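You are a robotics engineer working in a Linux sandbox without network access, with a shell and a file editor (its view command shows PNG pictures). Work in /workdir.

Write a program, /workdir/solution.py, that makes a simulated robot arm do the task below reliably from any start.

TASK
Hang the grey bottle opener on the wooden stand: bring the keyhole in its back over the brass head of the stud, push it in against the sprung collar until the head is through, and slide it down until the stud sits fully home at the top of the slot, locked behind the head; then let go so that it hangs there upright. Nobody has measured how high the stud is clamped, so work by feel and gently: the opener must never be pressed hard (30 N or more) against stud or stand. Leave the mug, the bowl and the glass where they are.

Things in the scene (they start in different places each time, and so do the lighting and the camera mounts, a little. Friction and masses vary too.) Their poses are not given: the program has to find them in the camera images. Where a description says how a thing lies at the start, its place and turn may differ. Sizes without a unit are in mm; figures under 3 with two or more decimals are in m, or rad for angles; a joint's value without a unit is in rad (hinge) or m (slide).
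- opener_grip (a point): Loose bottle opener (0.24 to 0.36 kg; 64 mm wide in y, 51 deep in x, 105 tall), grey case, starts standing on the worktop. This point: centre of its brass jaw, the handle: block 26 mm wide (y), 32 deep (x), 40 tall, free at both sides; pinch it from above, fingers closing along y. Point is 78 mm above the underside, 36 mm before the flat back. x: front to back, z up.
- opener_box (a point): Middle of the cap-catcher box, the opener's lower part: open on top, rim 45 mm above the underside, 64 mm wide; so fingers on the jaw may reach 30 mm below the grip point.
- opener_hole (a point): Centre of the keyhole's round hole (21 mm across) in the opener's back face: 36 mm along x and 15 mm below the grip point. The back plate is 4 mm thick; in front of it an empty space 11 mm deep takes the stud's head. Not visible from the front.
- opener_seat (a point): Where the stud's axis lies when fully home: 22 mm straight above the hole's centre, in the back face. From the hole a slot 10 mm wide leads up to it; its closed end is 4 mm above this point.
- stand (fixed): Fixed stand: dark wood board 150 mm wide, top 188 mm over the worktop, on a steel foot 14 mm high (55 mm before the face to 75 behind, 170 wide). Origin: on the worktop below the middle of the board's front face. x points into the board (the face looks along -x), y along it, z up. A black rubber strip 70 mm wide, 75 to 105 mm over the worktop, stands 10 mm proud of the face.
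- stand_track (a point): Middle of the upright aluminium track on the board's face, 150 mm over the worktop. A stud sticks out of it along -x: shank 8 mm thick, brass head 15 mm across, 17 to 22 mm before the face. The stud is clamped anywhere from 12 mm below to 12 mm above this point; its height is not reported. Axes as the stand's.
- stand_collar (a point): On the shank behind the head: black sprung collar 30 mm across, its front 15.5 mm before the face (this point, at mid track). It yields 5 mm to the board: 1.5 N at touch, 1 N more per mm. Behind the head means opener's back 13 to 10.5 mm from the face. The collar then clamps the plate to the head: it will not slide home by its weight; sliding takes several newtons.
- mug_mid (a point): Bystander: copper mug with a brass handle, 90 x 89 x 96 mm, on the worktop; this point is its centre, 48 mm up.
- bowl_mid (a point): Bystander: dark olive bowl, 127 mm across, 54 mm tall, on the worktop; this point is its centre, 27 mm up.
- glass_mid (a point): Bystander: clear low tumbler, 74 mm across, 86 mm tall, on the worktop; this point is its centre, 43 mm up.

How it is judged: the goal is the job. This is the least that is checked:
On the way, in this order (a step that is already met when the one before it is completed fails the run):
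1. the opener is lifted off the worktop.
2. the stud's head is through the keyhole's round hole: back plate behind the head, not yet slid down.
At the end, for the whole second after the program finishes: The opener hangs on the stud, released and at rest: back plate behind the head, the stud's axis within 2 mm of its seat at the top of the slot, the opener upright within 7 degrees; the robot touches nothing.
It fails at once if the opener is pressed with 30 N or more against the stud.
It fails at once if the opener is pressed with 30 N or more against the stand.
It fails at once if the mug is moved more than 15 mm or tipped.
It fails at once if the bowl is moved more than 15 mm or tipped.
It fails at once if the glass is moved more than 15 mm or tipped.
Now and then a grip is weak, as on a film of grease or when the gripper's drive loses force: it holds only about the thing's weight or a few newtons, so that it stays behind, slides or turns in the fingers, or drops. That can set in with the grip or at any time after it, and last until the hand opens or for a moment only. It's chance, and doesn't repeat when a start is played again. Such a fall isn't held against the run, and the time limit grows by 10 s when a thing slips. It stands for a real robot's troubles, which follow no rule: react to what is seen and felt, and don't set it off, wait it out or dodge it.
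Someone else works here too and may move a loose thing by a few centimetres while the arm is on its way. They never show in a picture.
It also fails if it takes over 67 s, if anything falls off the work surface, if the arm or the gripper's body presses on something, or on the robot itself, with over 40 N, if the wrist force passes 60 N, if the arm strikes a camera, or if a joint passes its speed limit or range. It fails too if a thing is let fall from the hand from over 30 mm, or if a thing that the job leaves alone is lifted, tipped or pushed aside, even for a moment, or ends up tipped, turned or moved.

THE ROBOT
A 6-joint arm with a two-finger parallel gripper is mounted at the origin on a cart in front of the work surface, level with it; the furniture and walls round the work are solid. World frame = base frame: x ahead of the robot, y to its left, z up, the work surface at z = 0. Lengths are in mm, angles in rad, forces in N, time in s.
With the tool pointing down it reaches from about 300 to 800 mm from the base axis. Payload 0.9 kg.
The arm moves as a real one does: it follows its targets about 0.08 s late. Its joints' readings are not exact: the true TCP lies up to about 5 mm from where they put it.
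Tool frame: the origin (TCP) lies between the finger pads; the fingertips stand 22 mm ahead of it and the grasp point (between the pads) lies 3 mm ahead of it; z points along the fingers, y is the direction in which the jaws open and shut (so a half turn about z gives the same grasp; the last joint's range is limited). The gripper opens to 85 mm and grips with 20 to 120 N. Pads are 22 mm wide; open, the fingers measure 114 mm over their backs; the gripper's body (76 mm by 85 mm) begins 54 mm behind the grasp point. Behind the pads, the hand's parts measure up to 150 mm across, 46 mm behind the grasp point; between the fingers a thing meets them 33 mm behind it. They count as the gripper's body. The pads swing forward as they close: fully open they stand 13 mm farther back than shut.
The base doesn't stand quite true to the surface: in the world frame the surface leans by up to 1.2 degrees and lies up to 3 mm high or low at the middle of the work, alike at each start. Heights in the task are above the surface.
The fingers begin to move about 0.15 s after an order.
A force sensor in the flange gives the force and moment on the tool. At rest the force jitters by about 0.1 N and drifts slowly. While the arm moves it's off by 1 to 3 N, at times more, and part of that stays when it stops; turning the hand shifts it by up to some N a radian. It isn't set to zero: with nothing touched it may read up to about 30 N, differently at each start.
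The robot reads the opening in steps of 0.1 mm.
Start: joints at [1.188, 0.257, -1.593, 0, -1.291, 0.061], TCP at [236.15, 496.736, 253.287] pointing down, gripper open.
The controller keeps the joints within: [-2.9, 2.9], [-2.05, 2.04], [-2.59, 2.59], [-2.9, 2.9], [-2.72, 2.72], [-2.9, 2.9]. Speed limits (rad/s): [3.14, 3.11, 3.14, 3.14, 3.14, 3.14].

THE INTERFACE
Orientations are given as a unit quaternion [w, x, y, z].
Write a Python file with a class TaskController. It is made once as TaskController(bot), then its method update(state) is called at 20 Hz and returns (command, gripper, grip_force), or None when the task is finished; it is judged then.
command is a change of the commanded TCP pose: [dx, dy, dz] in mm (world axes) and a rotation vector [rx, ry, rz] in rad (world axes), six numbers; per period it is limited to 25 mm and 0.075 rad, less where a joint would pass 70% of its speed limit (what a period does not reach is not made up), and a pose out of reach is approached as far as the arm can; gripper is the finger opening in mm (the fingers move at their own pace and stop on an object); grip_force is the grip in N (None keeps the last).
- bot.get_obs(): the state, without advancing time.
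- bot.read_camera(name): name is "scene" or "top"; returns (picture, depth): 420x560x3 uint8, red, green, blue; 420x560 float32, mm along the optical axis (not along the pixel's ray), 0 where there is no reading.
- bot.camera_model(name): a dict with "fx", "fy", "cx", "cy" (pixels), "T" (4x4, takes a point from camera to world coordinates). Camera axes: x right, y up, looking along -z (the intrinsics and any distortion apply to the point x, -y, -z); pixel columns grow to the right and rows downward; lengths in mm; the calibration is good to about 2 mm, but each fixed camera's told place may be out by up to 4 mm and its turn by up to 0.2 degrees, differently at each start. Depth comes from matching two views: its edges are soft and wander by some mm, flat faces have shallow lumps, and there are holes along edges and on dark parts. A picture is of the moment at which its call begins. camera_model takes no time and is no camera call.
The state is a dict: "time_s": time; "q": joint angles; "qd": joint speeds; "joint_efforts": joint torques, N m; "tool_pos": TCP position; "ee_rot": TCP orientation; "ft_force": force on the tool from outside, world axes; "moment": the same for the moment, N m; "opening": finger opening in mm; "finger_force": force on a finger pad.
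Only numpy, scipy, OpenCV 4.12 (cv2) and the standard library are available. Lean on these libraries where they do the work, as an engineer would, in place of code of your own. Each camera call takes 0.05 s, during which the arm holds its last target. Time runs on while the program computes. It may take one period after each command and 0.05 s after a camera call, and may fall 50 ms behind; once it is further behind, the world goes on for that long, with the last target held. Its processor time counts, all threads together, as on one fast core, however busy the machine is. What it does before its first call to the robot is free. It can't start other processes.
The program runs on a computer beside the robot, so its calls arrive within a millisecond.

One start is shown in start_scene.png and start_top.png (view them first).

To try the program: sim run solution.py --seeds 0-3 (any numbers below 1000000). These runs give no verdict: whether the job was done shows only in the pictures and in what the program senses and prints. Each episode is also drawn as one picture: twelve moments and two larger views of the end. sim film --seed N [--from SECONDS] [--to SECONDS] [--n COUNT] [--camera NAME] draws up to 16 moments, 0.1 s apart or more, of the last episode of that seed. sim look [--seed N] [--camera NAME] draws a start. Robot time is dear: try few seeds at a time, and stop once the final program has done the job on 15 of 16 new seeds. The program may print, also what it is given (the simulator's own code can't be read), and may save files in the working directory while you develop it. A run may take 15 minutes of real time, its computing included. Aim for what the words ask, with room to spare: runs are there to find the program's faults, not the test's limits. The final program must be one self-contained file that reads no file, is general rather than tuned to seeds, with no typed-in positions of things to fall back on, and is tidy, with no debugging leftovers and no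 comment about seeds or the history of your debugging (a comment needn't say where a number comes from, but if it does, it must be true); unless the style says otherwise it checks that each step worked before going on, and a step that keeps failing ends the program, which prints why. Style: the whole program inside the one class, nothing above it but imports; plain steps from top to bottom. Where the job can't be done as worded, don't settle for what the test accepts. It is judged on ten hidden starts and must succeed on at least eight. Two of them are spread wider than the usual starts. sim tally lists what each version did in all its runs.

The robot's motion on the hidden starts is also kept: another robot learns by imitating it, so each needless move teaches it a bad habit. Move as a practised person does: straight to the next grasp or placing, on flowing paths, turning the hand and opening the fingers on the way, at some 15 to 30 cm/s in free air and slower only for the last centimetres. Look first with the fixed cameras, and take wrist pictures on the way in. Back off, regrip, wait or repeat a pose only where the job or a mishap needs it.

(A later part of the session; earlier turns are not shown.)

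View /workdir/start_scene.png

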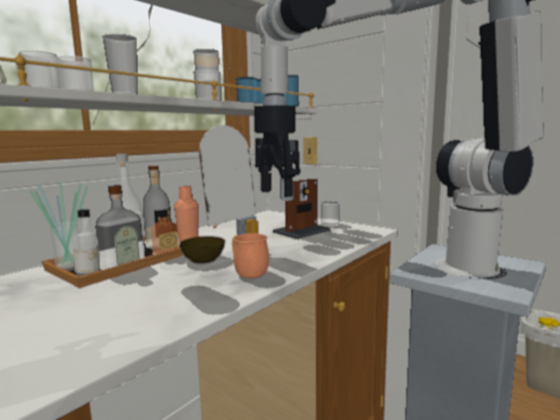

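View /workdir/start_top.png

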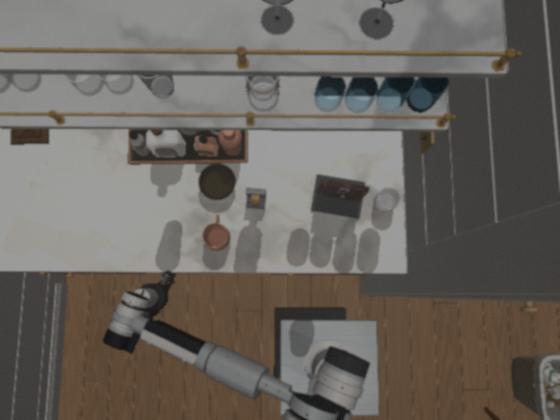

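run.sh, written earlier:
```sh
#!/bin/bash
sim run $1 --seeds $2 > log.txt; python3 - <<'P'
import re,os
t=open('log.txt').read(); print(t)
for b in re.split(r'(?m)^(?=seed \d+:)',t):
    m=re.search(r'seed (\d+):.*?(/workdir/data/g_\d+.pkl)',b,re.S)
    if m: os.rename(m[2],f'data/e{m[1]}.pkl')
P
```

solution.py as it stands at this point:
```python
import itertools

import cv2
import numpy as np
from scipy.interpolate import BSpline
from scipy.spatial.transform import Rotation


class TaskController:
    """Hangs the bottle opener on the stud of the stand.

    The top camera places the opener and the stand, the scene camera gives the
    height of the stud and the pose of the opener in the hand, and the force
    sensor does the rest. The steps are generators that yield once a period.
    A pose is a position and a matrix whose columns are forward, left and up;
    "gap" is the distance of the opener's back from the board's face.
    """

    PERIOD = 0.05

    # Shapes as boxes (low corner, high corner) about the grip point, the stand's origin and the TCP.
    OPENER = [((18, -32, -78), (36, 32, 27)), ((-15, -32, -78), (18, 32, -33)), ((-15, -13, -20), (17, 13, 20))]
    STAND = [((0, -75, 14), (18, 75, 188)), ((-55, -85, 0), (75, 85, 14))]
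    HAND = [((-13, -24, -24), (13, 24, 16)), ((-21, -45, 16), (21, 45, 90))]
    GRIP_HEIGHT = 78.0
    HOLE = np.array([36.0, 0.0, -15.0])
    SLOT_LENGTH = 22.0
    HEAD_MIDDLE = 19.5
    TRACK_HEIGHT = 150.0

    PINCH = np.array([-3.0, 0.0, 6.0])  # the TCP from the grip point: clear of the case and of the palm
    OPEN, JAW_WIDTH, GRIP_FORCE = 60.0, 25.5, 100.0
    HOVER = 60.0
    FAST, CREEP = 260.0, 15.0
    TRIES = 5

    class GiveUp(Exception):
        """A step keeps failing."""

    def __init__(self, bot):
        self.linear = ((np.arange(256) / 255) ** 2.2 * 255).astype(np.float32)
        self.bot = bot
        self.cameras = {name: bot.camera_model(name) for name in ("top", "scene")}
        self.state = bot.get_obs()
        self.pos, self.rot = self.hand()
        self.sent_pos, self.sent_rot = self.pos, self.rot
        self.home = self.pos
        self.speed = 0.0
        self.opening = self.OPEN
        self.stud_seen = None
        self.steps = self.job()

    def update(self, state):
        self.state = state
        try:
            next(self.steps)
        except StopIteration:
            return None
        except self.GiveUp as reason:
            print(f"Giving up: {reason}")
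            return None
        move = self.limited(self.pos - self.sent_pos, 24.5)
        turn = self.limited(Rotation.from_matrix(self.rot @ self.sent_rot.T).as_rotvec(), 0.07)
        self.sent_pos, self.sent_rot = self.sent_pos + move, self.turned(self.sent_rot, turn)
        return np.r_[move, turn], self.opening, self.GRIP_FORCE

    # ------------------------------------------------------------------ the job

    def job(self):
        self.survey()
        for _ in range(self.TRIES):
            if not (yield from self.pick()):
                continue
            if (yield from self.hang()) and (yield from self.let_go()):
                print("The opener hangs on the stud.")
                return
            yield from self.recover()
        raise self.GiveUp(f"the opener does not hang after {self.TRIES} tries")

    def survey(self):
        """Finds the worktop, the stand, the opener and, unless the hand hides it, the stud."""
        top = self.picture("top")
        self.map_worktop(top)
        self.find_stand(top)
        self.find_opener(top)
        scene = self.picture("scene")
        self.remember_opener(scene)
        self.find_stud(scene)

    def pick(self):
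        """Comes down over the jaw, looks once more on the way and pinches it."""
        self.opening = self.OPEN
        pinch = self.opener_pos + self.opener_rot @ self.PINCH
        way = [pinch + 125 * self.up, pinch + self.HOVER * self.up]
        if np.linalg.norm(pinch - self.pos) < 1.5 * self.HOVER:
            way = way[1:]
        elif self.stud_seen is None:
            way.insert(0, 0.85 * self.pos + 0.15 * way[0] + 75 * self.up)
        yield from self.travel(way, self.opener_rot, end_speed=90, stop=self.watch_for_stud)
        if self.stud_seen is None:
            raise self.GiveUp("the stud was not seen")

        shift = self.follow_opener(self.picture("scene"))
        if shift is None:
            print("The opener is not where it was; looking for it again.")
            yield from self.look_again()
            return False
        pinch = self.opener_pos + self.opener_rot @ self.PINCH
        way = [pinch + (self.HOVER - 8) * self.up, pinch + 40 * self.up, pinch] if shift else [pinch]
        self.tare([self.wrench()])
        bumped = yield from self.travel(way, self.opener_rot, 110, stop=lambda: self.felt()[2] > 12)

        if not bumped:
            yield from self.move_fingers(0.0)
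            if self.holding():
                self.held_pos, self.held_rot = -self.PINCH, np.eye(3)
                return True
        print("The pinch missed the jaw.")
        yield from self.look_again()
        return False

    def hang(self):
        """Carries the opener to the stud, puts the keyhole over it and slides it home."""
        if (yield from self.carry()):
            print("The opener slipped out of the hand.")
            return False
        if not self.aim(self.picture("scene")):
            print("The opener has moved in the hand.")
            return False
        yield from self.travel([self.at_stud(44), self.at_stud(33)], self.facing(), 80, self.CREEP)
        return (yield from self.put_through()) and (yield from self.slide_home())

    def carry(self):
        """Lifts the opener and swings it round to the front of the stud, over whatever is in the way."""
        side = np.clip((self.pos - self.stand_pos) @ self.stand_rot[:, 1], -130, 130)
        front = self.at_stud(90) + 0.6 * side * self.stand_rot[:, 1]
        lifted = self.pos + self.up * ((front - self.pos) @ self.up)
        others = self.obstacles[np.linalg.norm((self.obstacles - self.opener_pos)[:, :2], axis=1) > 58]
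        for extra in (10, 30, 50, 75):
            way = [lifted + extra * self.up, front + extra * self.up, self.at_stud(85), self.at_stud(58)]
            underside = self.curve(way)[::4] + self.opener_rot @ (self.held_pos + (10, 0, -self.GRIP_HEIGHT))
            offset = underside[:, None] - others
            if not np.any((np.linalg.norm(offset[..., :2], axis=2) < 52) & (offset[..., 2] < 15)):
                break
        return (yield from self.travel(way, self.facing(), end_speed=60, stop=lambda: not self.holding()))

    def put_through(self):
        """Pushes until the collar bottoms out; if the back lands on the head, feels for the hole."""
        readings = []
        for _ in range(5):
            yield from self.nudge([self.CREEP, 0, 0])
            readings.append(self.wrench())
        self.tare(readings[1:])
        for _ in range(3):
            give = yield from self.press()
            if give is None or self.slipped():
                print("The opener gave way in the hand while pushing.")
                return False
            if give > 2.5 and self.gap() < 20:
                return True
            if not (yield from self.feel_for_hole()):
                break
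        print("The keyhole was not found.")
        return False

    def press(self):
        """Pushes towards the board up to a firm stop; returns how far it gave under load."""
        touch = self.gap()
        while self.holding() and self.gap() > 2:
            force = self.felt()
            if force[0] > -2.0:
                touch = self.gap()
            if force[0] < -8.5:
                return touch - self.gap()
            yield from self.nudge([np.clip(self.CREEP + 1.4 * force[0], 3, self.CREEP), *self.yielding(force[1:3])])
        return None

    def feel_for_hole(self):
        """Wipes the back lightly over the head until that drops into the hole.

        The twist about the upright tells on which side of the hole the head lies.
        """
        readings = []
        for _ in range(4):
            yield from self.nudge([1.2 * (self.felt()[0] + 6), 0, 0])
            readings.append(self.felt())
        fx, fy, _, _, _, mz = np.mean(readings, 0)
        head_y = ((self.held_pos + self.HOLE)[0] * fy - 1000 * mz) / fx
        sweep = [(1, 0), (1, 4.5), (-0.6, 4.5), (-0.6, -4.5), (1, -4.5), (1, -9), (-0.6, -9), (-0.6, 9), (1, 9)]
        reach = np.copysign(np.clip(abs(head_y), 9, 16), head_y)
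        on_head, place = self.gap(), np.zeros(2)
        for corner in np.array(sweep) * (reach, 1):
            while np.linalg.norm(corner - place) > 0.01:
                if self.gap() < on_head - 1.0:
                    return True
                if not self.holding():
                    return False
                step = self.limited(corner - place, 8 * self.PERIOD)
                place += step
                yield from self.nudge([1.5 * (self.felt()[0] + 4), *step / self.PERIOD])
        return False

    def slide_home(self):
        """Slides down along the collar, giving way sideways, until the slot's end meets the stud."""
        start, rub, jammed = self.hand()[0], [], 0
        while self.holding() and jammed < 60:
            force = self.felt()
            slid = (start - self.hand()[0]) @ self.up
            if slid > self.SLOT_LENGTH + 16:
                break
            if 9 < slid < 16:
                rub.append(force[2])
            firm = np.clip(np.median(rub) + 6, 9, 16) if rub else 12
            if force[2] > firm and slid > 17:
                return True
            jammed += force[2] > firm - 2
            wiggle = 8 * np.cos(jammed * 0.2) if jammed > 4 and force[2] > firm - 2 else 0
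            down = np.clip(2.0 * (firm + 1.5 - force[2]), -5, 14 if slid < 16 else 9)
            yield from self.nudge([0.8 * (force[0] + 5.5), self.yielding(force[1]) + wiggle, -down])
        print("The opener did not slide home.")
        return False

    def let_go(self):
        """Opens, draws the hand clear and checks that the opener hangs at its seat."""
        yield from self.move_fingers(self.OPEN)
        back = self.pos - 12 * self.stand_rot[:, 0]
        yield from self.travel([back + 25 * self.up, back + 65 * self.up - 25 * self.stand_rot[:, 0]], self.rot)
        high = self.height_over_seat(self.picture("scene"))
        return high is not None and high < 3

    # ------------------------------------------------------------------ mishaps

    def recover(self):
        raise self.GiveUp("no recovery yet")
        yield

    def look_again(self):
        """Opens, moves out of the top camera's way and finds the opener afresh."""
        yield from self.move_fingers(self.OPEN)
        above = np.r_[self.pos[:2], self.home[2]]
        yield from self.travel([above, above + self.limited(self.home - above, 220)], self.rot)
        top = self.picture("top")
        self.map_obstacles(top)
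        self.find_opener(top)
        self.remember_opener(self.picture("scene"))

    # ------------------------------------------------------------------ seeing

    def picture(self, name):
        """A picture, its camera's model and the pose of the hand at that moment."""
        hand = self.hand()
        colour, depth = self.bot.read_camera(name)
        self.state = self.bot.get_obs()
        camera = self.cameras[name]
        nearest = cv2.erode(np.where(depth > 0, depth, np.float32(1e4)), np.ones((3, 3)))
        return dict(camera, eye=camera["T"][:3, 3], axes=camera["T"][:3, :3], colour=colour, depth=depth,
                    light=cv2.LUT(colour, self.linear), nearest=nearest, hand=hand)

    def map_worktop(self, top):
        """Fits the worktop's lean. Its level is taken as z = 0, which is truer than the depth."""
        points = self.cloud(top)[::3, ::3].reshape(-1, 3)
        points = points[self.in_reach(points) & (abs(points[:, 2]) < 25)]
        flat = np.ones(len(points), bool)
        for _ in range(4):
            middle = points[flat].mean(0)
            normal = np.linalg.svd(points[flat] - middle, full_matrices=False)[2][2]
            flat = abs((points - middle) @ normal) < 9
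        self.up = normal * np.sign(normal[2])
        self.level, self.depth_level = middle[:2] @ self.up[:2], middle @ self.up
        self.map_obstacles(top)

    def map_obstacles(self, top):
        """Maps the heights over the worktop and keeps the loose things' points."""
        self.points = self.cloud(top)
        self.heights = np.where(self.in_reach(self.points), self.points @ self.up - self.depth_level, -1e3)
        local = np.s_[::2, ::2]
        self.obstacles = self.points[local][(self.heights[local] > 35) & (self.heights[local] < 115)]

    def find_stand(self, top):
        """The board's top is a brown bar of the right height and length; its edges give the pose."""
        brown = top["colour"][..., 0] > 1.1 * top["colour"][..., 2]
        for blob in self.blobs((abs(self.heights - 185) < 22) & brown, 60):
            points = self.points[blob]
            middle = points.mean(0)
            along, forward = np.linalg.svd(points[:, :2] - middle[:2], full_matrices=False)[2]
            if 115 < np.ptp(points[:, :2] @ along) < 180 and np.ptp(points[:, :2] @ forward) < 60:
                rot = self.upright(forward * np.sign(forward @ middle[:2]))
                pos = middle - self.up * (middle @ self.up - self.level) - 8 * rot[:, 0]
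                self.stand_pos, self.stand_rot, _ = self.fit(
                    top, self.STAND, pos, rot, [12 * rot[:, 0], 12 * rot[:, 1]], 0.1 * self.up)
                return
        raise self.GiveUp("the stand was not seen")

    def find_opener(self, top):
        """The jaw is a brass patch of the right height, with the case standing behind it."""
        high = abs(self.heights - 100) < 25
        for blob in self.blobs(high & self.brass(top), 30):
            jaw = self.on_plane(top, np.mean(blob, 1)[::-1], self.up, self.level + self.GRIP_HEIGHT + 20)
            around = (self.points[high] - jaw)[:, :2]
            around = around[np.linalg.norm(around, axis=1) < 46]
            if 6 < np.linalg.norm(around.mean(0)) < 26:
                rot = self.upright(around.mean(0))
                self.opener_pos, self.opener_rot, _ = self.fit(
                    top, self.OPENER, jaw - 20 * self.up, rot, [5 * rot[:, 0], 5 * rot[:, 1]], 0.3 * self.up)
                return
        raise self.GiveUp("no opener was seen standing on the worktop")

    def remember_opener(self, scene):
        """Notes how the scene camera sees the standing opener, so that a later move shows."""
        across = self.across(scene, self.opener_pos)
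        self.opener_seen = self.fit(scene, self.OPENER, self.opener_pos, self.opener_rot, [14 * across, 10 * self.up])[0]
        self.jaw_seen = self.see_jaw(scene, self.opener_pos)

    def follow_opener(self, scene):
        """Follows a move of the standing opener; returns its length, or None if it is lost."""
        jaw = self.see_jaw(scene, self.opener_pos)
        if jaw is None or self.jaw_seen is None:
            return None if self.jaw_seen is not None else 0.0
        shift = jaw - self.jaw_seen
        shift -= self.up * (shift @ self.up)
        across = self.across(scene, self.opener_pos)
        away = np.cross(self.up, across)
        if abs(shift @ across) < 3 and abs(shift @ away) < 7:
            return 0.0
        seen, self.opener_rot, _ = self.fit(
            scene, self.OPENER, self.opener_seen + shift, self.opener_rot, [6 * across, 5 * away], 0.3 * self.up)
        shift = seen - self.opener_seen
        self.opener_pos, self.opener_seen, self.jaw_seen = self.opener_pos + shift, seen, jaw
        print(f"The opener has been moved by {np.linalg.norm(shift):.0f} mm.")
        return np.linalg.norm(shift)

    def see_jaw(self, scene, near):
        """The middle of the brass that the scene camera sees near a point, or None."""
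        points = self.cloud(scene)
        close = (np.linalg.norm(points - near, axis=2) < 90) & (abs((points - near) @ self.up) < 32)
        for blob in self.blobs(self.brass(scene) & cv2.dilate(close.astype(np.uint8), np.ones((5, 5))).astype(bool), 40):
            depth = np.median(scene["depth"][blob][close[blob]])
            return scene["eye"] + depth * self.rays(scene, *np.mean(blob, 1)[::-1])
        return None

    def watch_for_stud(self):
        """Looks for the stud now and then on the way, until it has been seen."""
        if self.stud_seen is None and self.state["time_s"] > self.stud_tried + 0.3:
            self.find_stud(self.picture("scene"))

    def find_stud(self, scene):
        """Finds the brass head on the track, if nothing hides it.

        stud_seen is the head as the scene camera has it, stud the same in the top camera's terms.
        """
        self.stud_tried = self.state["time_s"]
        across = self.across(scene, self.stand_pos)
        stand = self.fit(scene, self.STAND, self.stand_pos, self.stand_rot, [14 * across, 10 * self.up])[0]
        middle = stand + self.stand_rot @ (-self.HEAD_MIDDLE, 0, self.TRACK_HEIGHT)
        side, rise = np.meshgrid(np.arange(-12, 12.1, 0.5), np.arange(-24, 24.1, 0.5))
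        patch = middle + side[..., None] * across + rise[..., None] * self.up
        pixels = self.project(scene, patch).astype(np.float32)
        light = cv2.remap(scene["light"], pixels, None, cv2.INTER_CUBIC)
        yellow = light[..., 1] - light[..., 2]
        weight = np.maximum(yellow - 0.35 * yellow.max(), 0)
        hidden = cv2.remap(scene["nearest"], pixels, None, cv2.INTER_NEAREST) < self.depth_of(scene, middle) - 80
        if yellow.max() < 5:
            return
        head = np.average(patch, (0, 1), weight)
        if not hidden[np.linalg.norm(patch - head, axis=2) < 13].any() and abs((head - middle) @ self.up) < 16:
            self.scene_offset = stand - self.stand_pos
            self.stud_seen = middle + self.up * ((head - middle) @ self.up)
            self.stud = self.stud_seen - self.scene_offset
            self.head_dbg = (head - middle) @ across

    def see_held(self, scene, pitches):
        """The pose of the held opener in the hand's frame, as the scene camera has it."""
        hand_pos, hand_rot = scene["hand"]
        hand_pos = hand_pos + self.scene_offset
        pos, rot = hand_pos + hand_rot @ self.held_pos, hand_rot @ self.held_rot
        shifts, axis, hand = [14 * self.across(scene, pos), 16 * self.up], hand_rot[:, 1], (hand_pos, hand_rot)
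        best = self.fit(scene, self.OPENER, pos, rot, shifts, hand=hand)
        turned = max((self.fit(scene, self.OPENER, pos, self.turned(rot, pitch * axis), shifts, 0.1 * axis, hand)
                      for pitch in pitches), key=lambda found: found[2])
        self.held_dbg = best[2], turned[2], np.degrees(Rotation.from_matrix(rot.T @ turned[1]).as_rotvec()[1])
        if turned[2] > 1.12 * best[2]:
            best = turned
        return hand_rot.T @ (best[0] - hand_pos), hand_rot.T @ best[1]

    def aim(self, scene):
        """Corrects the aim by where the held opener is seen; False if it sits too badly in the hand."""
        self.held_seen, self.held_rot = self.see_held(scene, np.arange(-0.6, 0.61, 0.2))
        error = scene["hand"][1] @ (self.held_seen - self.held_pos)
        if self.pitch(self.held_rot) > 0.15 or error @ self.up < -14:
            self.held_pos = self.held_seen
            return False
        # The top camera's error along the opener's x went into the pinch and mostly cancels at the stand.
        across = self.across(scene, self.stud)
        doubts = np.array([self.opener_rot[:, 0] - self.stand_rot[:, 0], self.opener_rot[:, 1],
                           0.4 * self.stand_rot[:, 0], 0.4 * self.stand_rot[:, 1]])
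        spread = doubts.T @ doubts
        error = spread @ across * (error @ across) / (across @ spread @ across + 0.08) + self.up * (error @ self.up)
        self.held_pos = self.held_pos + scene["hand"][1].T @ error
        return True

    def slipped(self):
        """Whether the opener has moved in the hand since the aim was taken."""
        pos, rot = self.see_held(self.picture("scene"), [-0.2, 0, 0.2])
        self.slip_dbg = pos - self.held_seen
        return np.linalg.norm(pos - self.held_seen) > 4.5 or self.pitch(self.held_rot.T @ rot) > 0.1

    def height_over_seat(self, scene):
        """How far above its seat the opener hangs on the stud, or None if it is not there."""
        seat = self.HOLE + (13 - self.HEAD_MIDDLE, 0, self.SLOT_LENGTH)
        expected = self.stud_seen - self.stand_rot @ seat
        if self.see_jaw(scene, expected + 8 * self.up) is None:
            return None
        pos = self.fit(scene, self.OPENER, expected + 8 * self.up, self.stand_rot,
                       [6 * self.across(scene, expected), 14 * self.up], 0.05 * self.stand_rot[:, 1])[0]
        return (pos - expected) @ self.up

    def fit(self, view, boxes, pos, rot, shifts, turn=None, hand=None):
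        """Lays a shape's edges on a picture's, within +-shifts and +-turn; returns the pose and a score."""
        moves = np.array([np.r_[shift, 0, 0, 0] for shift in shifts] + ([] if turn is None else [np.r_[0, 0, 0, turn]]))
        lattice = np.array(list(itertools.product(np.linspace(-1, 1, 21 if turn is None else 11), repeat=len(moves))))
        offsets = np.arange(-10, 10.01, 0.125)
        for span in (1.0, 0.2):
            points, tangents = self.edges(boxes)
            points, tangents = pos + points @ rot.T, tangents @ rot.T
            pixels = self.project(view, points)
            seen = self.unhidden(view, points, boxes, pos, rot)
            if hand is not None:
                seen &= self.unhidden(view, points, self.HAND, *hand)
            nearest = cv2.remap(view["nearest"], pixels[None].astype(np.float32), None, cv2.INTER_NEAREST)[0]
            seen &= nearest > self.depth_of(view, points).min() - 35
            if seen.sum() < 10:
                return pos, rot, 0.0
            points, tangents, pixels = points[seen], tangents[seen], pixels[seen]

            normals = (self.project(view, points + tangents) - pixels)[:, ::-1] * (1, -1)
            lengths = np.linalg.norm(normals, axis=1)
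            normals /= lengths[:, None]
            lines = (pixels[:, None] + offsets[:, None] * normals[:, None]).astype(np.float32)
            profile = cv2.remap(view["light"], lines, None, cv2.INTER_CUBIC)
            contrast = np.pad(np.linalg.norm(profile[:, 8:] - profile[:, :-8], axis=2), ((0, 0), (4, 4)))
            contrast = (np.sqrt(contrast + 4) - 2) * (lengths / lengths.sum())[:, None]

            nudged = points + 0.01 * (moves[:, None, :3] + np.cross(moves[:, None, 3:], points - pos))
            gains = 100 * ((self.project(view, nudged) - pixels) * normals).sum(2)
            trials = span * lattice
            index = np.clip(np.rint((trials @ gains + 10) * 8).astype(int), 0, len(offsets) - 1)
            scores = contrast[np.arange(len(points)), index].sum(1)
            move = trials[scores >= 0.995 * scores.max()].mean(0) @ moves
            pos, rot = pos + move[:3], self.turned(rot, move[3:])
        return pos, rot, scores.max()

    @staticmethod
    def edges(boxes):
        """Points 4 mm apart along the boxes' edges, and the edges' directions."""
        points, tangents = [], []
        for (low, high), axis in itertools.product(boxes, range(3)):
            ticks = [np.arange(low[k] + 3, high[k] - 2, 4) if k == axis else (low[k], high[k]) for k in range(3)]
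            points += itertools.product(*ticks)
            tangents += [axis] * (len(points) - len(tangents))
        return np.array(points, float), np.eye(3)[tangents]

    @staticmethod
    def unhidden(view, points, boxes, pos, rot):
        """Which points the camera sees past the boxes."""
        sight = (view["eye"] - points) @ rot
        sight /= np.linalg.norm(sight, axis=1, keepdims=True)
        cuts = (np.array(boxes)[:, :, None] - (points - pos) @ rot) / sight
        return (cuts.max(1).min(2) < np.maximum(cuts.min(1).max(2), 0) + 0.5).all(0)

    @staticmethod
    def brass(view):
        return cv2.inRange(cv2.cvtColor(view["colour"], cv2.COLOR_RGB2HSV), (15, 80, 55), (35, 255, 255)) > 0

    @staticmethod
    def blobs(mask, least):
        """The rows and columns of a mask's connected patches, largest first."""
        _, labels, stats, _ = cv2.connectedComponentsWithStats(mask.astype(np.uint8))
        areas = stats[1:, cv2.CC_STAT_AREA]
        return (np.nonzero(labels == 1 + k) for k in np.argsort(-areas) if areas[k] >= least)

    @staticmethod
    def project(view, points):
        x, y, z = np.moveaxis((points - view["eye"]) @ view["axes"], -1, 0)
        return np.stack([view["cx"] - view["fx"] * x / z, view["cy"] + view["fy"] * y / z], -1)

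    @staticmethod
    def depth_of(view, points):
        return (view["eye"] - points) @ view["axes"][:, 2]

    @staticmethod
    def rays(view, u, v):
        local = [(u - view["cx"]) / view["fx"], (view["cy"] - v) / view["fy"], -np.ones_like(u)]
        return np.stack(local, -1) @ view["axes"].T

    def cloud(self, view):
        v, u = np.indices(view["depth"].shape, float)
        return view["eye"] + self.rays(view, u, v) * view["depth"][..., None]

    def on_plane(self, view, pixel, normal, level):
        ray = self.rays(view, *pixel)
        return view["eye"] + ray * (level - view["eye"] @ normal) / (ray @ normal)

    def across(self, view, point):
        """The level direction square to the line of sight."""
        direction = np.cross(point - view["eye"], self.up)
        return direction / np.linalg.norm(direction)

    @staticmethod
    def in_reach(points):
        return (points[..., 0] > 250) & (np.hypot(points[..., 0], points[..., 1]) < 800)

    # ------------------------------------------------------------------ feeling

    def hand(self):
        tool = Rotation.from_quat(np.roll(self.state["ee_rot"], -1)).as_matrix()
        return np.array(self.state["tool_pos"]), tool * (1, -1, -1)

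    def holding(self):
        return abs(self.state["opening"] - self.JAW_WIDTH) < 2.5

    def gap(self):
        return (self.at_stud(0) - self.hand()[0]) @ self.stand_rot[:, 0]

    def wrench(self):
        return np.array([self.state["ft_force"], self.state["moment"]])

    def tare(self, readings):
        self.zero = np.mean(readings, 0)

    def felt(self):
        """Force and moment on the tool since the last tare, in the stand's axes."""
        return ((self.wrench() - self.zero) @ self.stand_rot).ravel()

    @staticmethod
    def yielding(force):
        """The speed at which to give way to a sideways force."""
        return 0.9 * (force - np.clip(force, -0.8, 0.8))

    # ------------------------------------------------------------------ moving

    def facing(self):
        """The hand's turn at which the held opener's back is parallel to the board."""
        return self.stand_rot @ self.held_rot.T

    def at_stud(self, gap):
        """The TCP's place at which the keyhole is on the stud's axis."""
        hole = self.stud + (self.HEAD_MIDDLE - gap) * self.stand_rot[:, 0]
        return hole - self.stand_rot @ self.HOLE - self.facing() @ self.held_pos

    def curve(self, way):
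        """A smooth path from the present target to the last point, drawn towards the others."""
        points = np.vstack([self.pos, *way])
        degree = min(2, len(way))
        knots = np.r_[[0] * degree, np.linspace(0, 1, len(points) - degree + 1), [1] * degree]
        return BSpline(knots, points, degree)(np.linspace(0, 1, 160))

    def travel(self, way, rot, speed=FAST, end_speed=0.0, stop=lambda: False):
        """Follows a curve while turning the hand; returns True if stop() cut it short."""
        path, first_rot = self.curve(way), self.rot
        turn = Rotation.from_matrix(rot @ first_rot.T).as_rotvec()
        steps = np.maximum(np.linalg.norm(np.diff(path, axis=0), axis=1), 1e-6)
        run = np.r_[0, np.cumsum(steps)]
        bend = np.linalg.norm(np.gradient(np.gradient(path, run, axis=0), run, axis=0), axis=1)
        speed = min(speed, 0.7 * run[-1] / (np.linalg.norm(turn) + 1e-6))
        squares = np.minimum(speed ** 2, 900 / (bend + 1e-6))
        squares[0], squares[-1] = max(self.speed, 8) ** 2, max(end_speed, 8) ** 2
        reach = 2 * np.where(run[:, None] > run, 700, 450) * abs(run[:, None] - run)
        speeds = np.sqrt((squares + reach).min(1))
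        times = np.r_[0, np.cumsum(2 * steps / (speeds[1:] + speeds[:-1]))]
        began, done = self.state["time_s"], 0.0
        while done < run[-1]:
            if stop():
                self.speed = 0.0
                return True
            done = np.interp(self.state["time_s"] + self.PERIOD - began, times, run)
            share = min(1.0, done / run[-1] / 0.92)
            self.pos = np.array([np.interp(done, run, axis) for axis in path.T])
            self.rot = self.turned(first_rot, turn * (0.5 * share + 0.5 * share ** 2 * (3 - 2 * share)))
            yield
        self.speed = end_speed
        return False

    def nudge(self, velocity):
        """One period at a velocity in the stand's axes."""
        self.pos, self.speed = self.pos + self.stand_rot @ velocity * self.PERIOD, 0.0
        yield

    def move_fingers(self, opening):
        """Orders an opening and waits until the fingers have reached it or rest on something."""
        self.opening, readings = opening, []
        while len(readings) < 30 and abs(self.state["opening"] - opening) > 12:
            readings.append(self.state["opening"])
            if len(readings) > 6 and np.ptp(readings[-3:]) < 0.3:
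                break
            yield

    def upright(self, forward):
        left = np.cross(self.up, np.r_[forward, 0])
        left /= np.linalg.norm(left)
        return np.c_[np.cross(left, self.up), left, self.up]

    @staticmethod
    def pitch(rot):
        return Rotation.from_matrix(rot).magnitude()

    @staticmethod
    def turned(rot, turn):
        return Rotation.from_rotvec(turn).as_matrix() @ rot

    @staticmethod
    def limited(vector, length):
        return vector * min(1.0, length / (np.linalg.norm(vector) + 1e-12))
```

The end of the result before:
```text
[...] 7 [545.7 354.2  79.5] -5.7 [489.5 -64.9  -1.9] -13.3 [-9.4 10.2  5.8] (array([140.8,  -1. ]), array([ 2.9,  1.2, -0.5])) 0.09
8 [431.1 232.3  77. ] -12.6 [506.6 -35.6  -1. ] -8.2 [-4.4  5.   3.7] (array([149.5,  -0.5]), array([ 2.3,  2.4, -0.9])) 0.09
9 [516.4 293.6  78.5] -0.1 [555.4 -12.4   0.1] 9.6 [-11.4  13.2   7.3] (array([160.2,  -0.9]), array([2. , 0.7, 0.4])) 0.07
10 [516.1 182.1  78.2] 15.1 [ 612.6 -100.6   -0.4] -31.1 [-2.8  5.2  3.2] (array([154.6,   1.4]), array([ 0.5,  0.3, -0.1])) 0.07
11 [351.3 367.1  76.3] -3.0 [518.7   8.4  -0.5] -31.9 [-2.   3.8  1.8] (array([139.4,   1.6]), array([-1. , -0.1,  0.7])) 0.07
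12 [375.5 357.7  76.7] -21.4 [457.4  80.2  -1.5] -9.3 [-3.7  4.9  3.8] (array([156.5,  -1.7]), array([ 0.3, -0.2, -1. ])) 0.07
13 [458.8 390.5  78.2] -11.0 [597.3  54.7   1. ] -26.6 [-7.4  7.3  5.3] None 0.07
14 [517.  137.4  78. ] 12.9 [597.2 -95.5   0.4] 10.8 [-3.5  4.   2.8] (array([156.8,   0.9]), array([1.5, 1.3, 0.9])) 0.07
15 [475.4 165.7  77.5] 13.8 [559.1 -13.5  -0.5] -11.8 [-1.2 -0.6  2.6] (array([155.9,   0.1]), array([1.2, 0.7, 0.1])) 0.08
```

```bash
cd /workdir; sed -i 's/\[6 \* across, 5 \* away\]/[6 * across, 12 * away]/' solution.py; ./run.sh dev.py 0-3
```

```text
seed 0: ran (12.53 s, 0.18 s of it while the program computed)
  peaks (forces smoothed over 0.04 s; joint_speed as a share of its limit): {'wrist_N': 13.33, 'joint_speed': 0.19}
  printed:
      held [ 4.4  1.4 -6.2] 0.0 [1.71, 1.77, 17.92]
    O [532.4 265.4  78.7] S [ 543.2 -129.1   -0.9] stud 153.5 t 0.17 aim [-0.3  2.5 -0.2] seen [ 1.4  1.4 -0.2] [1.71, 1.77, 17.92] -0.8
    6.08 press.press gap 30.2 yz [0.3 0.8] F [-0.1  0.3 -0.4] open 25.0 ff 99
      give 5.5
      held [ 4.1  3.9 -6.4] 0.0 [1.44, 1.43, -4.66]
    7.83 hang.slide_home gap 10.0 yz [0.2 0.1] F [-9.1  0.   2.6] open 25.0 ff 99
    10.08 let_go.move_fingers gap 10.1 yz [ -0.5 -22.7] F [-8.5 -0.4  9.9] open 25.0 ff 99
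      over seat 1.4013333333333369
    The opener hangs on the stud.
    /workdir/data/g_1799224962729849732.pkl
seed 1: ran (9.02 s, 0.12 s of it while the program computed)
  peaks (forces smoothed over 0.04 s; joint_speed as a share of its limit): {'wrist_N': 21.11, 'joint_speed': 0.2}
  printed:
      held [ 8.5  2.4 -9.3] 0.0 [2.29, 2.3, 0.74]
    O [403.9 155.8  76.2] S [560.1 -31.3  -0.2] stud 158.2 t 0.17 aim [ 1.9  7.1 -3.3] seen [ 5.5  2.4 -3.3] [2.29, 2.3, 0.74] -1.1
    5.92 press.press gap 30.3 yz [-0.4  0.9] F [-0.1  0.5 -0.2] open 25.1 ff 97
      give 5.1
      held [ 6.8  8.  -8.1] 0.0 [2.1, 2.08, -0.48]
    The opener gave way in the hand while pushing.
    Giving up: no recovery yet
    /workdir/data/g_1799224961303590102.pkl
seed 2: ran (12.17 s, 0.12 s of it while the program computed)
  peaks (forces smoothed over 0.04 s; joint_speed as a share of its limit): {'wrist_N': 22.05, 'joint_speed': 0.19}; upsets: ['opener was moved 19 mm at 1.9 s']
  printed:
    The opener has been moved by 18 mm.
      held [ 5.5  2.2 -7. ] 0.0 [3.25, 3.31, -0.26]
    O [480.7 121.   76.9] S [538.1 -89.4  -1.4] stud 143.9 t 0.16 aim [ 0.1  4.1 -1. ] seen [ 2.5  2.2 -1. ] [3.25, 3.31, -0.26] -1.4
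    5.82 press.press gap 30.2 yz [0.5 0.8] F [-0.1  0.2 -0.1] open 25.1 ff 97
      give 4.2
      held [ 4.1  5.  -6.1] 0.0 [2.92, 2.9, 0.65]
    7.37 hang.slide_home gap 12.8 yz [ 0.4 -0.1] F [-8.4  0.9  1. ] open 25.1 ff 96
    9.72 let_go.move_fingers gap 13.0 yz [  0.  -23.6] F [-8.9 -0.  11.2] open 25.1 ff 97
      over seat 0.5476923076922995
    The opener hangs on the stud.
    /workdir/data/g_1799224964282216053.pkl
seed 3: ran (13.27 s, 0.12 s of it while the program computed)
  peaks (forces smoothed over 0.04 s; joint_speed as a share of its limit): {'wrist_N': 21.4, 'joint_speed': 0.22}; upsets: ['opener was moved 25 mm at 1.4 s']
  printed:
    The opener has been moved by 17 mm.
      held [ 5.   1.1 -7.1] 0.0 [1.59, 1.61, 1.01]
    O [500.6 158.5  77.8] S [577.9 -81.6   0.5] stud 152.2 t 0.17 aim [ 0.9  2.5 -1.1] seen [ 2.   1.1 -1.1] [1.59, 1.61, 1.01] -0.4
    6.28 press.press gap 30.2 yz [0.1 0.9] F [ 0.3 -0.1 -0.1] open 25.1 ff 96
      give 5.4
      held [ 1.2  0.8 -6. ] 0.0 [1.41, 1.4, -0.78]
    8.22 hang.slide_home gap 7.0 yz [ 0.3 -0.3] F [-9.2 -0.1  1.7] open 25.1 ff 96
    10.82 let_go.move_fingers gap 7.6 yz [  0.3 -26. ] F [-9.5  0.9 11.6] open 25.1 ff 97
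      over seat 0.3881481481481587
    The opener hangs on the stud.
    /workdir/data/g_1799224964163970238.pkl
seed 0 drawn, picture: /workdir/pics/film_27_0.png
seed 1 drawn, picture: /workdir/pics/film_27_1.png
seed 2 drawn, picture: /workdir/pics/film_27_2.png
seed 3 drawn, picture: /workdir/pics/film_27_3.png
4 run
```

```bash
cd /workdir; cat > tr.py <<'E'
import pickle,numpy as np,sys
from scipy.spatial.transform import Rotation
np.set_printoptions(precision=1,suppress=True,linewidth=170,floatmode='fixed')
s=sys.argv[1];t0,t1=map(float,sys.argv[2:4]);k=int(sys.argv[4]) if len(sys.argv)>4 else 1
log,pics,cams,info=pickle.load(open(f'data/e{s}.pkl','rb'));R=info['stand_rot']
for i,(tag,st,p,z) in enumerate(log):
    if t0<=st['time_s']<=t1 and i%k==0:
        z=np.zeros((2,3)) if z is None else z
        print(tag[-14:],'%.2f'%st['time_s'],(st['tool_pos']-info['stud'])@R,(p-st['tool_pos'])@R,(st['ft_force']-z[0])@R,((st['moment']-z[1])@R*1000).astype(int),'%.1f %.0f'%(st['opening'],st['finger_force']))
E
python3 tr.py 3 6.2 12 2; python3 tr.py 1 2 9 2; sim film --seed 3 --from 8 --to 13.2 --n 6
```

View /workdir/pics/film_27_3.png

```text
ng.put_through 6.22 [-51.4  -2.4  22.9] [ 1.8 -0.0 -0.8] [-1.3  0.9 -1.6] [ 53  60 -26] 25.1 96
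press.press 6.33 [-49.8  -2.3  23.0] [ 1.6 -0.1 -0.9] [0.2 0.2 0.1] [-17 -19  17] 25.1 96
press.press 6.42 [-48.3  -2.3  22.8] [ 1.7 -0.2 -0.7] [ 0.2 -0.2  0.0] [ -8   9 -13] 25.1 96
press.press 6.53 [-46.8  -2.3  22.7] [ 1.7 -0.2 -0.6] [-0.2  0.2  0.0] [  0 -11   4] 25.1 96
press.press 6.62 [-45.3  -2.3  22.6] [ 1.7 -0.2 -0.6] [0.2 0.6 0.3] [ 11 -14  -9] 25.1 96
press.press 6.72 [-43.8  -2.3  22.6] [ 1.7 -0.2 -0.6] [ 0.3  0.3 -0.1] [  9   0 -10] 25.1 96
press.press 6.83 [-42.3  -2.2  22.6] [ 1.6 -0.2 -0.6] [-0.3 -0.1 -0.4] [-1  2 -4] 25.1 96
press.press 6.92 [-40.8  -2.2  22.6] [ 1.6 -0.2 -0.5] [-0.0  0.1 -0.3] [-19  -2 -10] 25.1 96
press.press 7.03 [-39.4  -2.2  22.6] [ 1.6 -0.2 -0.5] [-0.1 -0.4 -0.2] [-16   4   2] 25.1 96
press.press 7.12 [-38.4  -2.2  22.5] [ 2.0 -0.3 -0.4] [-2.1 -0.5 -0.2] [-39 429 -32] 25.1 96
press.press 7.22 [-37.5  -2.1  22.1] [ 2.3 -0.4 -0.2] [ 0.3 -0.0 -2.8] [-61 203 -21] 25.1 96
press.press 7.33 [-36.1  -2.1  21.9] [ 2.4 -0.4 -0.2] [-0.8 -0.3 -3.5] [-14 269 -11] 25.1 96
press.press 7.42 [-34.5  -2.1  21.8] [ 2.1 -0.4 -0.4] [-0.9  0.2 -3.7] [-14 289  17] 25.1 96
press.press 7.53 [-32.9  -2.1  21.8] [ 1.9 -0.3 -0.6] [-0.3 -0.2 -3.5] [  7 266 -15] 25.1 96
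press.press 7.62 [-31.3  -2.2  21.7] [ 1.5 -0.3 -0.5] [-2.7  0.5 -1.2] [ 90 638 -23] 25.1 96
press.press 7.72 [-30.1  -2.2  21.7] [ 1.3 -0.3 -0.5] [-4.0  0.2  0.1] [ 91 796 -46] 25.1 96
press.press 7.83 [-29.2  -2.2  21.7] [ 1.2 -0.3 -0.6] [-4.8  0.5  0.4] [102 941 -52] 25.1 96
press.press 7.92 [-28.4  -2.2  21.7] [ 1.2 -0.3 -0.5] [-5.6  0.2  1.1] [  75 1028  -46] 25.1 96
press.press 8.03 [-27.8  -2.2  21.7] [ 1.3 -0.3 -0.5] [-6.1  0.6  1.9] [  74 1135  -47] 25.1 96
press.press 8.12 [-27.5  -2.2  21.7] [ 1.5 -0.3 -0.3] [-7.6  0.1  2.7] [  21 1471 -109] 25.1 96
ang.slide_home 8.22 [-27.4  -2.2  21.7] [ 1.4 -0.3 -1.0] [-8.6 -0.2  1.6] [ -33 1630 -107] 25.1 96
ang.slide_home 8.38 [-27.4  -2.2  21.5] [ 1.1 -0.3 -2.1] [-8.3 -0.7  1.5] [-134 1549 -141] 25.1 96
ang.slide_home 8.47 [-27.4  -2.2  21.0] [ 1.0 -0.3 -3.1] [-8.2 -0.6  1.6] [ -97 1520 -109] 25.1 96
ang.slide_home 8.57 [-27.3  -2.2  20.3] [ 0.5 -0.3 -3.8] [-10.3  -0.5   1.6] [-103 1994 -148] 25.1 96
ang.slide_home 8.68 [-27.4  -2.2  19.3] [ 0.2 -0.3 -4.1] [-10.4  -0.4   2.1] [-156 1981 -147] 25.1 96
ang.slide_home 8.78 [-27.4  -2.2  18.0] [-0.1 -0.3 -4.2] [-9.7 -0.0  2.1] [-123 1807 -156] 25.1 96
ang.slide_home 8.88 [-27.5  -2.2  16.7] [-0.4 -0.3 -4.3] [-9.2 -0.7  2.4] [-115 1691 -156] 25.1 96
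ang.slide_home 8.97 [-27.5  -2.2  15.4] [-0.5 -0.3 -4.5] [-7.8 -0.4  2.8] [-128 1595 -149] 25.1 96
ang.slide_home 9.07 [-27.6  -2.2  14.1] [-0.7 -0.3 -4.6] [-7.9  0.1  2.6] [-127 1544 -149] 25.1 96
ang.slide_home 9.18 [-27.6  -2.2  12.8] [-0.8 -0.3 -4.6] [-7.7 -0.4  2.6] [-118 1453 -150] 25.1 96
ang.slide_home 9.28 [-27.7  -2.2  11.4] [-0.9 -0.3 -4.6] [-7.8 -0.7  2.1] [-104 1391 -128] 25.1 96
ang.slide_home 9.38 [-27.7  -2.2  10.0] [-1.0 -0.3 -4.6] [-7.4 -0.2  1.8] [-104 1328 -135] 25.1 96
ang.slide_home 9.47 [-27.8  -2.2   8.6] [-1.1 -0.3 -4.6] [-6.9 -0.7  2.0] [ -97 1247 -114] 25.1 96
ang.slide_home 9.57 [-27.8  -2.2   7.2] [-1.1 -0.3 -4.6] [-6.4 -0.5  2.0] [-104 1190 -125] 25.1 96
ang.slide_home 9.68 [-27.8  -2.2   5.8] [-1.2 -0.3 -4.6] [-6.4 -0.6  1.7] [ -92 1156  -89] 25.1 96
ang.slide_home 9.78 [-27.9  -2.2   4.4] [-1.2 -0.3 -4.1] [-6.3 -0.3  1.8] [ -82 1096  -91] 25.1 96
ang.slide_home 9.88 [-27.9  -2.2   3.3] [-1.3 -0.3 -4.0] [-6.3 -0.4  1.5] [ -81 1090 -106] 25.1 96
ang.slide_home 9.97 [-27.9  -2.2   2.5] [-1.3 -0.3 -4.0] [-6.3 -0.2  1.5] [ -84 1090  -91] 25.1 96
ang.slide_home 10.07 [-27.9  -2.2   1.6] [-1.3 -0.3 -4.0] [-5.8  0.2  1.3] [ -73 1061 -104] 25.1 96
ang.slide_home 10.18 [-27.9  -2.2   0.7] [-1.3 -0.3 -4.0] [-6.0 -0.4  1.7] [ -73 1059 -115] 25.1 96
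ang.slide_home 10.28 [-28.0  -2.2  -0.2] [-1.3 -0.3 -4.0] [-5.8 -0.8  1.2] [ -74 1035 -108] 25.1 96
ang.slide_home 10.38 [-28.0  -2.2  -1.1] [-1.4 -0.3 -4.0] [-6.2 -0.4  1.1] [ -74 1046  -92] 25.1 96
ang.slide_home 10.47 [-28.0  -2.2  -2.0] [-1.5 -0.3 -4.0] [-6.5 -0.5  1.1] [ -58 1010 -103] 25.1 96
ang.slide_home 10.57 [-28.0  -2.2  -2.9] [-1.5 -0.3 -4.0] [-6.1  0.0  1.2] [ -62  986 -102] 25.1 96
ang.slide_home 10.68 [-28.0  -2.2  -3.8] [-1.5 -0.3 -4.1] [-6.8 -0.0  4.3] [ -17 1068 -106] 25.1 96
ang.slide_home 10.78 [-28.0  -2.2  -3.9] [-1.8 -0.3 -4.5] [-9.0  0.7  8.7] [ 100 1378 -119] 25.1 97
o.move_fingers 10.88 [-28.0  -2.2  -4.0] [-1.8 -0.3 -4.3] [-9.7  1.0 13.0] [ 164 1478 -142] 25.1 97
o.move_fingers 10.97 [-28.0  -2.2  -4.1] [-1.8 -0.3 -4.3] [-9.9  1.1 13.3] [ 173 1519 -159] 25.1 97
o.move_fingers 11.07 [-25.8  -2.5  -4.4] [-4.0  0.0 -3.9] [ 0.4 -0.1  2.7] [-19 -50  -4] 38.4 0
let_go.travel 11.18 [-27.0  -2.3  -5.5] [-3.4 -0.2 -1.7] [0.3 0.1 2.6] [-18 -40 -22] 53.3 0
let_go.travel 11.28 [-28.3  -2.1  -6.6] [-5.5 -0.4  6.4] [0.3 0.1 2.4] [ -1 -57  -6] 60.0 0
let_go.travel 11.38 [-32.1  -1.4  -4.5] [-8.7 -1.1 17.3] [1.1 0.3 1.7] [  4 -72  -5] 60.0 0
let_go.travel 11.47 [-38.7  -0.7   7.4] [-11.4  -1.8  21.8] [-0.2  0.3  1.4] [  9 -51   6] 60.0 0
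let_go.travel 11.57 [-46.9  -0.7  24.7] [-10.7  -1.8  17.1] [-0.0  0.5  3.2] [  6 -29   0] 60.0 0
let_go.travel 11.68 [-54.5  -0.8  39.8] [-8.5 -1.7 10.8] [ 0.1 -0.5  3.1] [  7 -29   0] 60.0 0
let_go.travel 11.78 [-60.7  -1.1  49.7] [-5.3 -1.4  5.8] [-0.1 -0.3  2.8] [ -6 -39 -19] 60.0 0
let_go.travel 11.88 [-64.7  -1.6  55.4] [-2.1 -0.9  1.2] [ 0.6 -0.0  2.7] [  0 -11 -11] 60.0 0
pick.travel 2.07 [-105.0  210.6   -8.0] [ -0.7  -0.5 -11.5] [ 0.1 -0.2  0.0] [-51 -38  -1] 60.0 0
pick.travel 2.22 [-104.8  210.4  -16.1] [ -0.8  -0.3 -14.3] [0.8 0.0 1.8] [  0 -26  -5] 60.0 0
pick.travel 2.32 [-104.6  210.5  -26.2] [ -1.0  -0.4 -15.3] [0.7 0.5 1.7] [17  1 -5] 60.0 0
pick.travel 2.42 [-105.4  210.3  -38.3] [ -0.3  -0.2 -14.1] [ 0.1 -0.3  1.9] [ 16 -12  10] 60.0 0
pick.travel 2.52 [-105.5  210.1  -49.8] [ -0.1  -0.0 -13.6] [0.1 0.3 2.0] [27 -6 14] 60.0 0
pick.travel 2.62 [-105.5  210.1  -60.7] [ -0.1  -0.0 -10.3] [1.0 0.3 1.8] [24 -2  6] 60.0 0
pick.travel 2.72 [-105.9  210.0  -69.6] [ 0.2  0.1 -4.6] [0.3 0.1 0.8] [ 5 -4  5] 60.0 0
k.move_fingers 2.82 [-106.0  210.0  -73.8] [ 0.3  0.1 -0.4] [0.0 0.2 1.0] [6 0 4] 60.0 0
k.move_fingers 2.92 [-105.7  210.1  -74.2] [ 0.1  0.0 -0.0] [0.1 0.4 1.3] [  1 -12  10] 60.0 0
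k.move_fingers 3.02 [-105.7  210.1  -74.2] [ 0.0  0.0 -0.0] [0.1 0.5 1.1] [14 -6 -1] 54.2 0
k.move_fingers 3.12 [-105.6  209.9  -74.2] [-0.1  0.2 -0.1] [ 0.8 -0.2  2.5] [-161  -51  -15] 39.3 1
k.move_fingers 3.22 [-105.3  209.9  -73.9] [-0.3  0.2 -0.4] [-1.1 -1.0 22.3] [-191  389  -72] 25.3 89
carry.travel 3.32 [-105.3  209.9  -73.9] [-0.3  0.2  2.2] [-1.4  1.8 22.5] [286 268  -7] 25.1 95
carry.travel 3.42 [-105.6  209.8  -73.6] [-0.1  0.2  8.7] [ 0.3  0.6 -3.3] [ -5 124  14] 25.1 97
carry.travel 3.52 [-108.3  209.0  -69.8] [ 2.6  0.7 19.4] [-0.6  0.6 -3.9] [  0 125  30] 25.1 97
carry.travel 3.62 [-109.0  208.7  -57.1] [ 3.2 -0.0 28.5] [ 0.5 -0.2 -4.6] [18 70 11] 25.1 97
carry.travel 3.72 [-108.4  208.8  -36.5] [ 2.6 -2.5 33.8] [ 0.3  0.3 -3.5] [15 62 20] 25.1 97
carry.travel 3.82 [-108.1  207.9  -11.0] [ 2.2 -5.6 33.9] [ 1.2  0.6 -3.3] [49 59 11] 25.1 97
carry.travel 3.92 [-107.7  204.6   15.2] [ 1.6 -9.0 32.8] [-0.6  1.3 -3.7] [59 59  4] 25.1 97
carry.travel 4.02 [-107.7  198.6   40.6] [  1.2 -13.9  30.8] [-0.1  1.3 -3.0] [67 66  7] 25.1 97
carry.travel 4.12 [-107.6  189.0   64.4] [  0.8 -19.3  23.5] [ 0.5  0.4 -1.2] [75 65  0] 25.1 97
carry.travel 4.22 [-107.5  175.0   83.3] [  0.1 -23.2  12.1] [ 0.0  0.4 -1.3] [54 82  9] 25.1 97
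carry.travel 4.32 [-107.8  157.7   93.1] [ -0.2 -28.9   2.3] [ 0.6  0.6 -1.4] [69 68 16] 25.1 97
carry.travel 4.42 [-107.7  136.4   95.5] [ -0.7 -33.4  -3.7] [ 0.3  0.5 -1.9] [87 81 25] 25.1 97
carry.travel 4.52 [-107.9  110.9   94.9] [ -0.5 -32.7 -10.8] [ 0.5  0.9 -1.4] [ 28 105  31] 25.1 97
carry.travel 4.62 [-107.5   85.5   90.0] [ -0.3 -30.1 -18.2] [ 0.4  0.2 -1.5] [20 84 19] 25.1 97
carry.travel 4.72 [-106.9   61.9   79.0] [  0.2 -26.2 -23.7] [ 0.2 -0.3 -1.4] [ 4 86 -1] 25.1 97
carry.travel 4.82 [-105.9   41.1   63.5] [  2.4 -21.4 -23.5] [-0.2 -0.0 -2.6] [-42  90   8] 25.1 97
carry.travel 4.92 [-103.7   24.2   47.2] [  7.0 -16.4 -18.6] [-0.8  0.3 -3.2] [-28 131   7] 25.1 97
carry.travel 5.02 [-100.5   11.7   32.5] [ 13.5 -10.3 -10.1] [-1.0 -0.4 -2.3] [-34 165  19] 25.1 97
carry.travel 5.12 [-92.1   3.9  24.3] [13.7 -3.9 -3.3] [-0.1 -0.3 -2.8] [-59  74  16] 25.1 97
hang.travel 5.22 [-82.1   1.4  21.7] [ 7.8 -3.1  0.1] [ 1.1  0.7 -2.8] [ -2 -34  18] 25.1 97
hang.travel 5.42 [-75.3   0.1  22.7] [12.6 -6.2  1.1] [-2.3  1.1 -3.8] [113 263   0] 25.1 97
hang.travel 5.53 [-63.3  -4.5  25.9] [ 7.1 -2.5 -1.5] [ 1.3 -0.2 -1.3] [-48 -45  -4] 25.1 97
hang.travel 5.62 [-56.5  -6.5  25.1] [ 2.1 -0.6 -0.8] [-0.1  0.7 -2.4] [17 11  0] 25.1 97
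ng.put_through 5.72 [-54.2  -7.0  24.3] [ 1.3 -0.1  0.1] [-0.1  0.4 -2.5] [14 54 21] 25.1 97
ng.put_through 5.83 [-53.3  -7.2  24.8] [ 1.9  0.1 -0.4] [-0.4  0.1 -2.4] [20 81 -8] 25.1 97
press.press 5.92 [-51.7  -7.5  25.2] [ 1.8  0.4 -0.9] [-0.1  0.5 -0.2] [  2 -13   0] 25.1 97
press.press 6.03 [-50.2  -7.7  25.1] [ 1.8  0.6 -0.8] [ 0.1 -0.2 -0.2] [ 0 -3 13] 25.1 97
press.press 6.12 [-48.9  -8.0  25.0] [ 2.0  0.9 -0.6] [ 0.3 -0.0 -0.2] [-10  19  15] 25.1 97
press.press 6.22 [-47.4  -7.8  24.9] [ 1.9  0.8 -0.6] [0.1 0.4 0.1] [-3 -7 17] 25.1 97
press.press 6.33 [-45.8  -7.5  24.9] [ 1.8  0.4 -0.6] [-0.0  0.1 -0.3] [-10  -8   0] 25.1 97
press.press 6.42 [-44.2  -7.2  24.9] [ 1.7  0.1 -0.5] [0.6 0.3 0.2] [-21  10   2] 25.1 97
press.press 6.53 [-42.9  -6.9  24.8] [ 1.9 -0.2 -0.5] [-0.8 -0.7  0.1] [-22 315 -33] 25.1 97
press.press 6.62 [-41.6  -6.8  24.6] [ 2.0 -0.2 -0.3] [ 0.3 -0.6 -1.4] [-109  176  -24] 25.1 97
press.press 6.72 [-40.0  -6.9  24.5] [ 1.9 -0.3 -0.3] [-0.4 -1.5 -1.7] [-193  225  -32] 25.1 97
press.press 6.83 [-38.5  -6.9  24.5] [ 1.9 -0.2 -0.4] [-0.3 -0.9 -2.1] [-212  220  -52] 25.1 97
press.press 6.92 [-37.2  -6.9  24.5] [ 1.9 -0.3 -0.4] [-1.7 -1.3 -1.1] [-255  479  -31] 25.1 97
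press.press 7.03 [-35.9  -6.9  24.4] [ 1.8 -0.3 -0.4] [-2.8 -1.4 -0.0] [-224  648  -25] 25.1 97
press.press 7.12 [-34.8  -6.9  24.4] [ 1.7 -0.4 -0.4] [-4.1 -1.3  0.7] [-216  784  -13] 25.1 97
press.press 7.22 [-33.8  -6.9  24.4] [ 1.5 -0.4 -0.4] [-4.8 -1.4  0.5] [-143  925   17] 25.1 97
press.press 7.33 [-33.0  -6.9  24.4] [ 1.5 -0.4 -0.4] [-5.7 -1.2  1.3] [-178 1053   -8] 25.1 97
press.press 7.42 [-32.4  -6.9  24.4] [ 1.5 -0.4 -0.3] [-6.8 -1.0  1.7] [-109 1238   38] 25.1 97
press.press 7.53 [-32.2  -6.9  24.4] [ 1.7 -0.5 -0.2] [-7.8 -0.7  1.9] [-135 1431   59] 25.1 97
press.press 7.62 [-32.1  -6.9  24.4] [ 2.0 -0.5 -0.0] [-8.3 -0.6  1.9] [-128 1630   58] 25.1 97
picture: /workdir/pics/part_0_3.png
```

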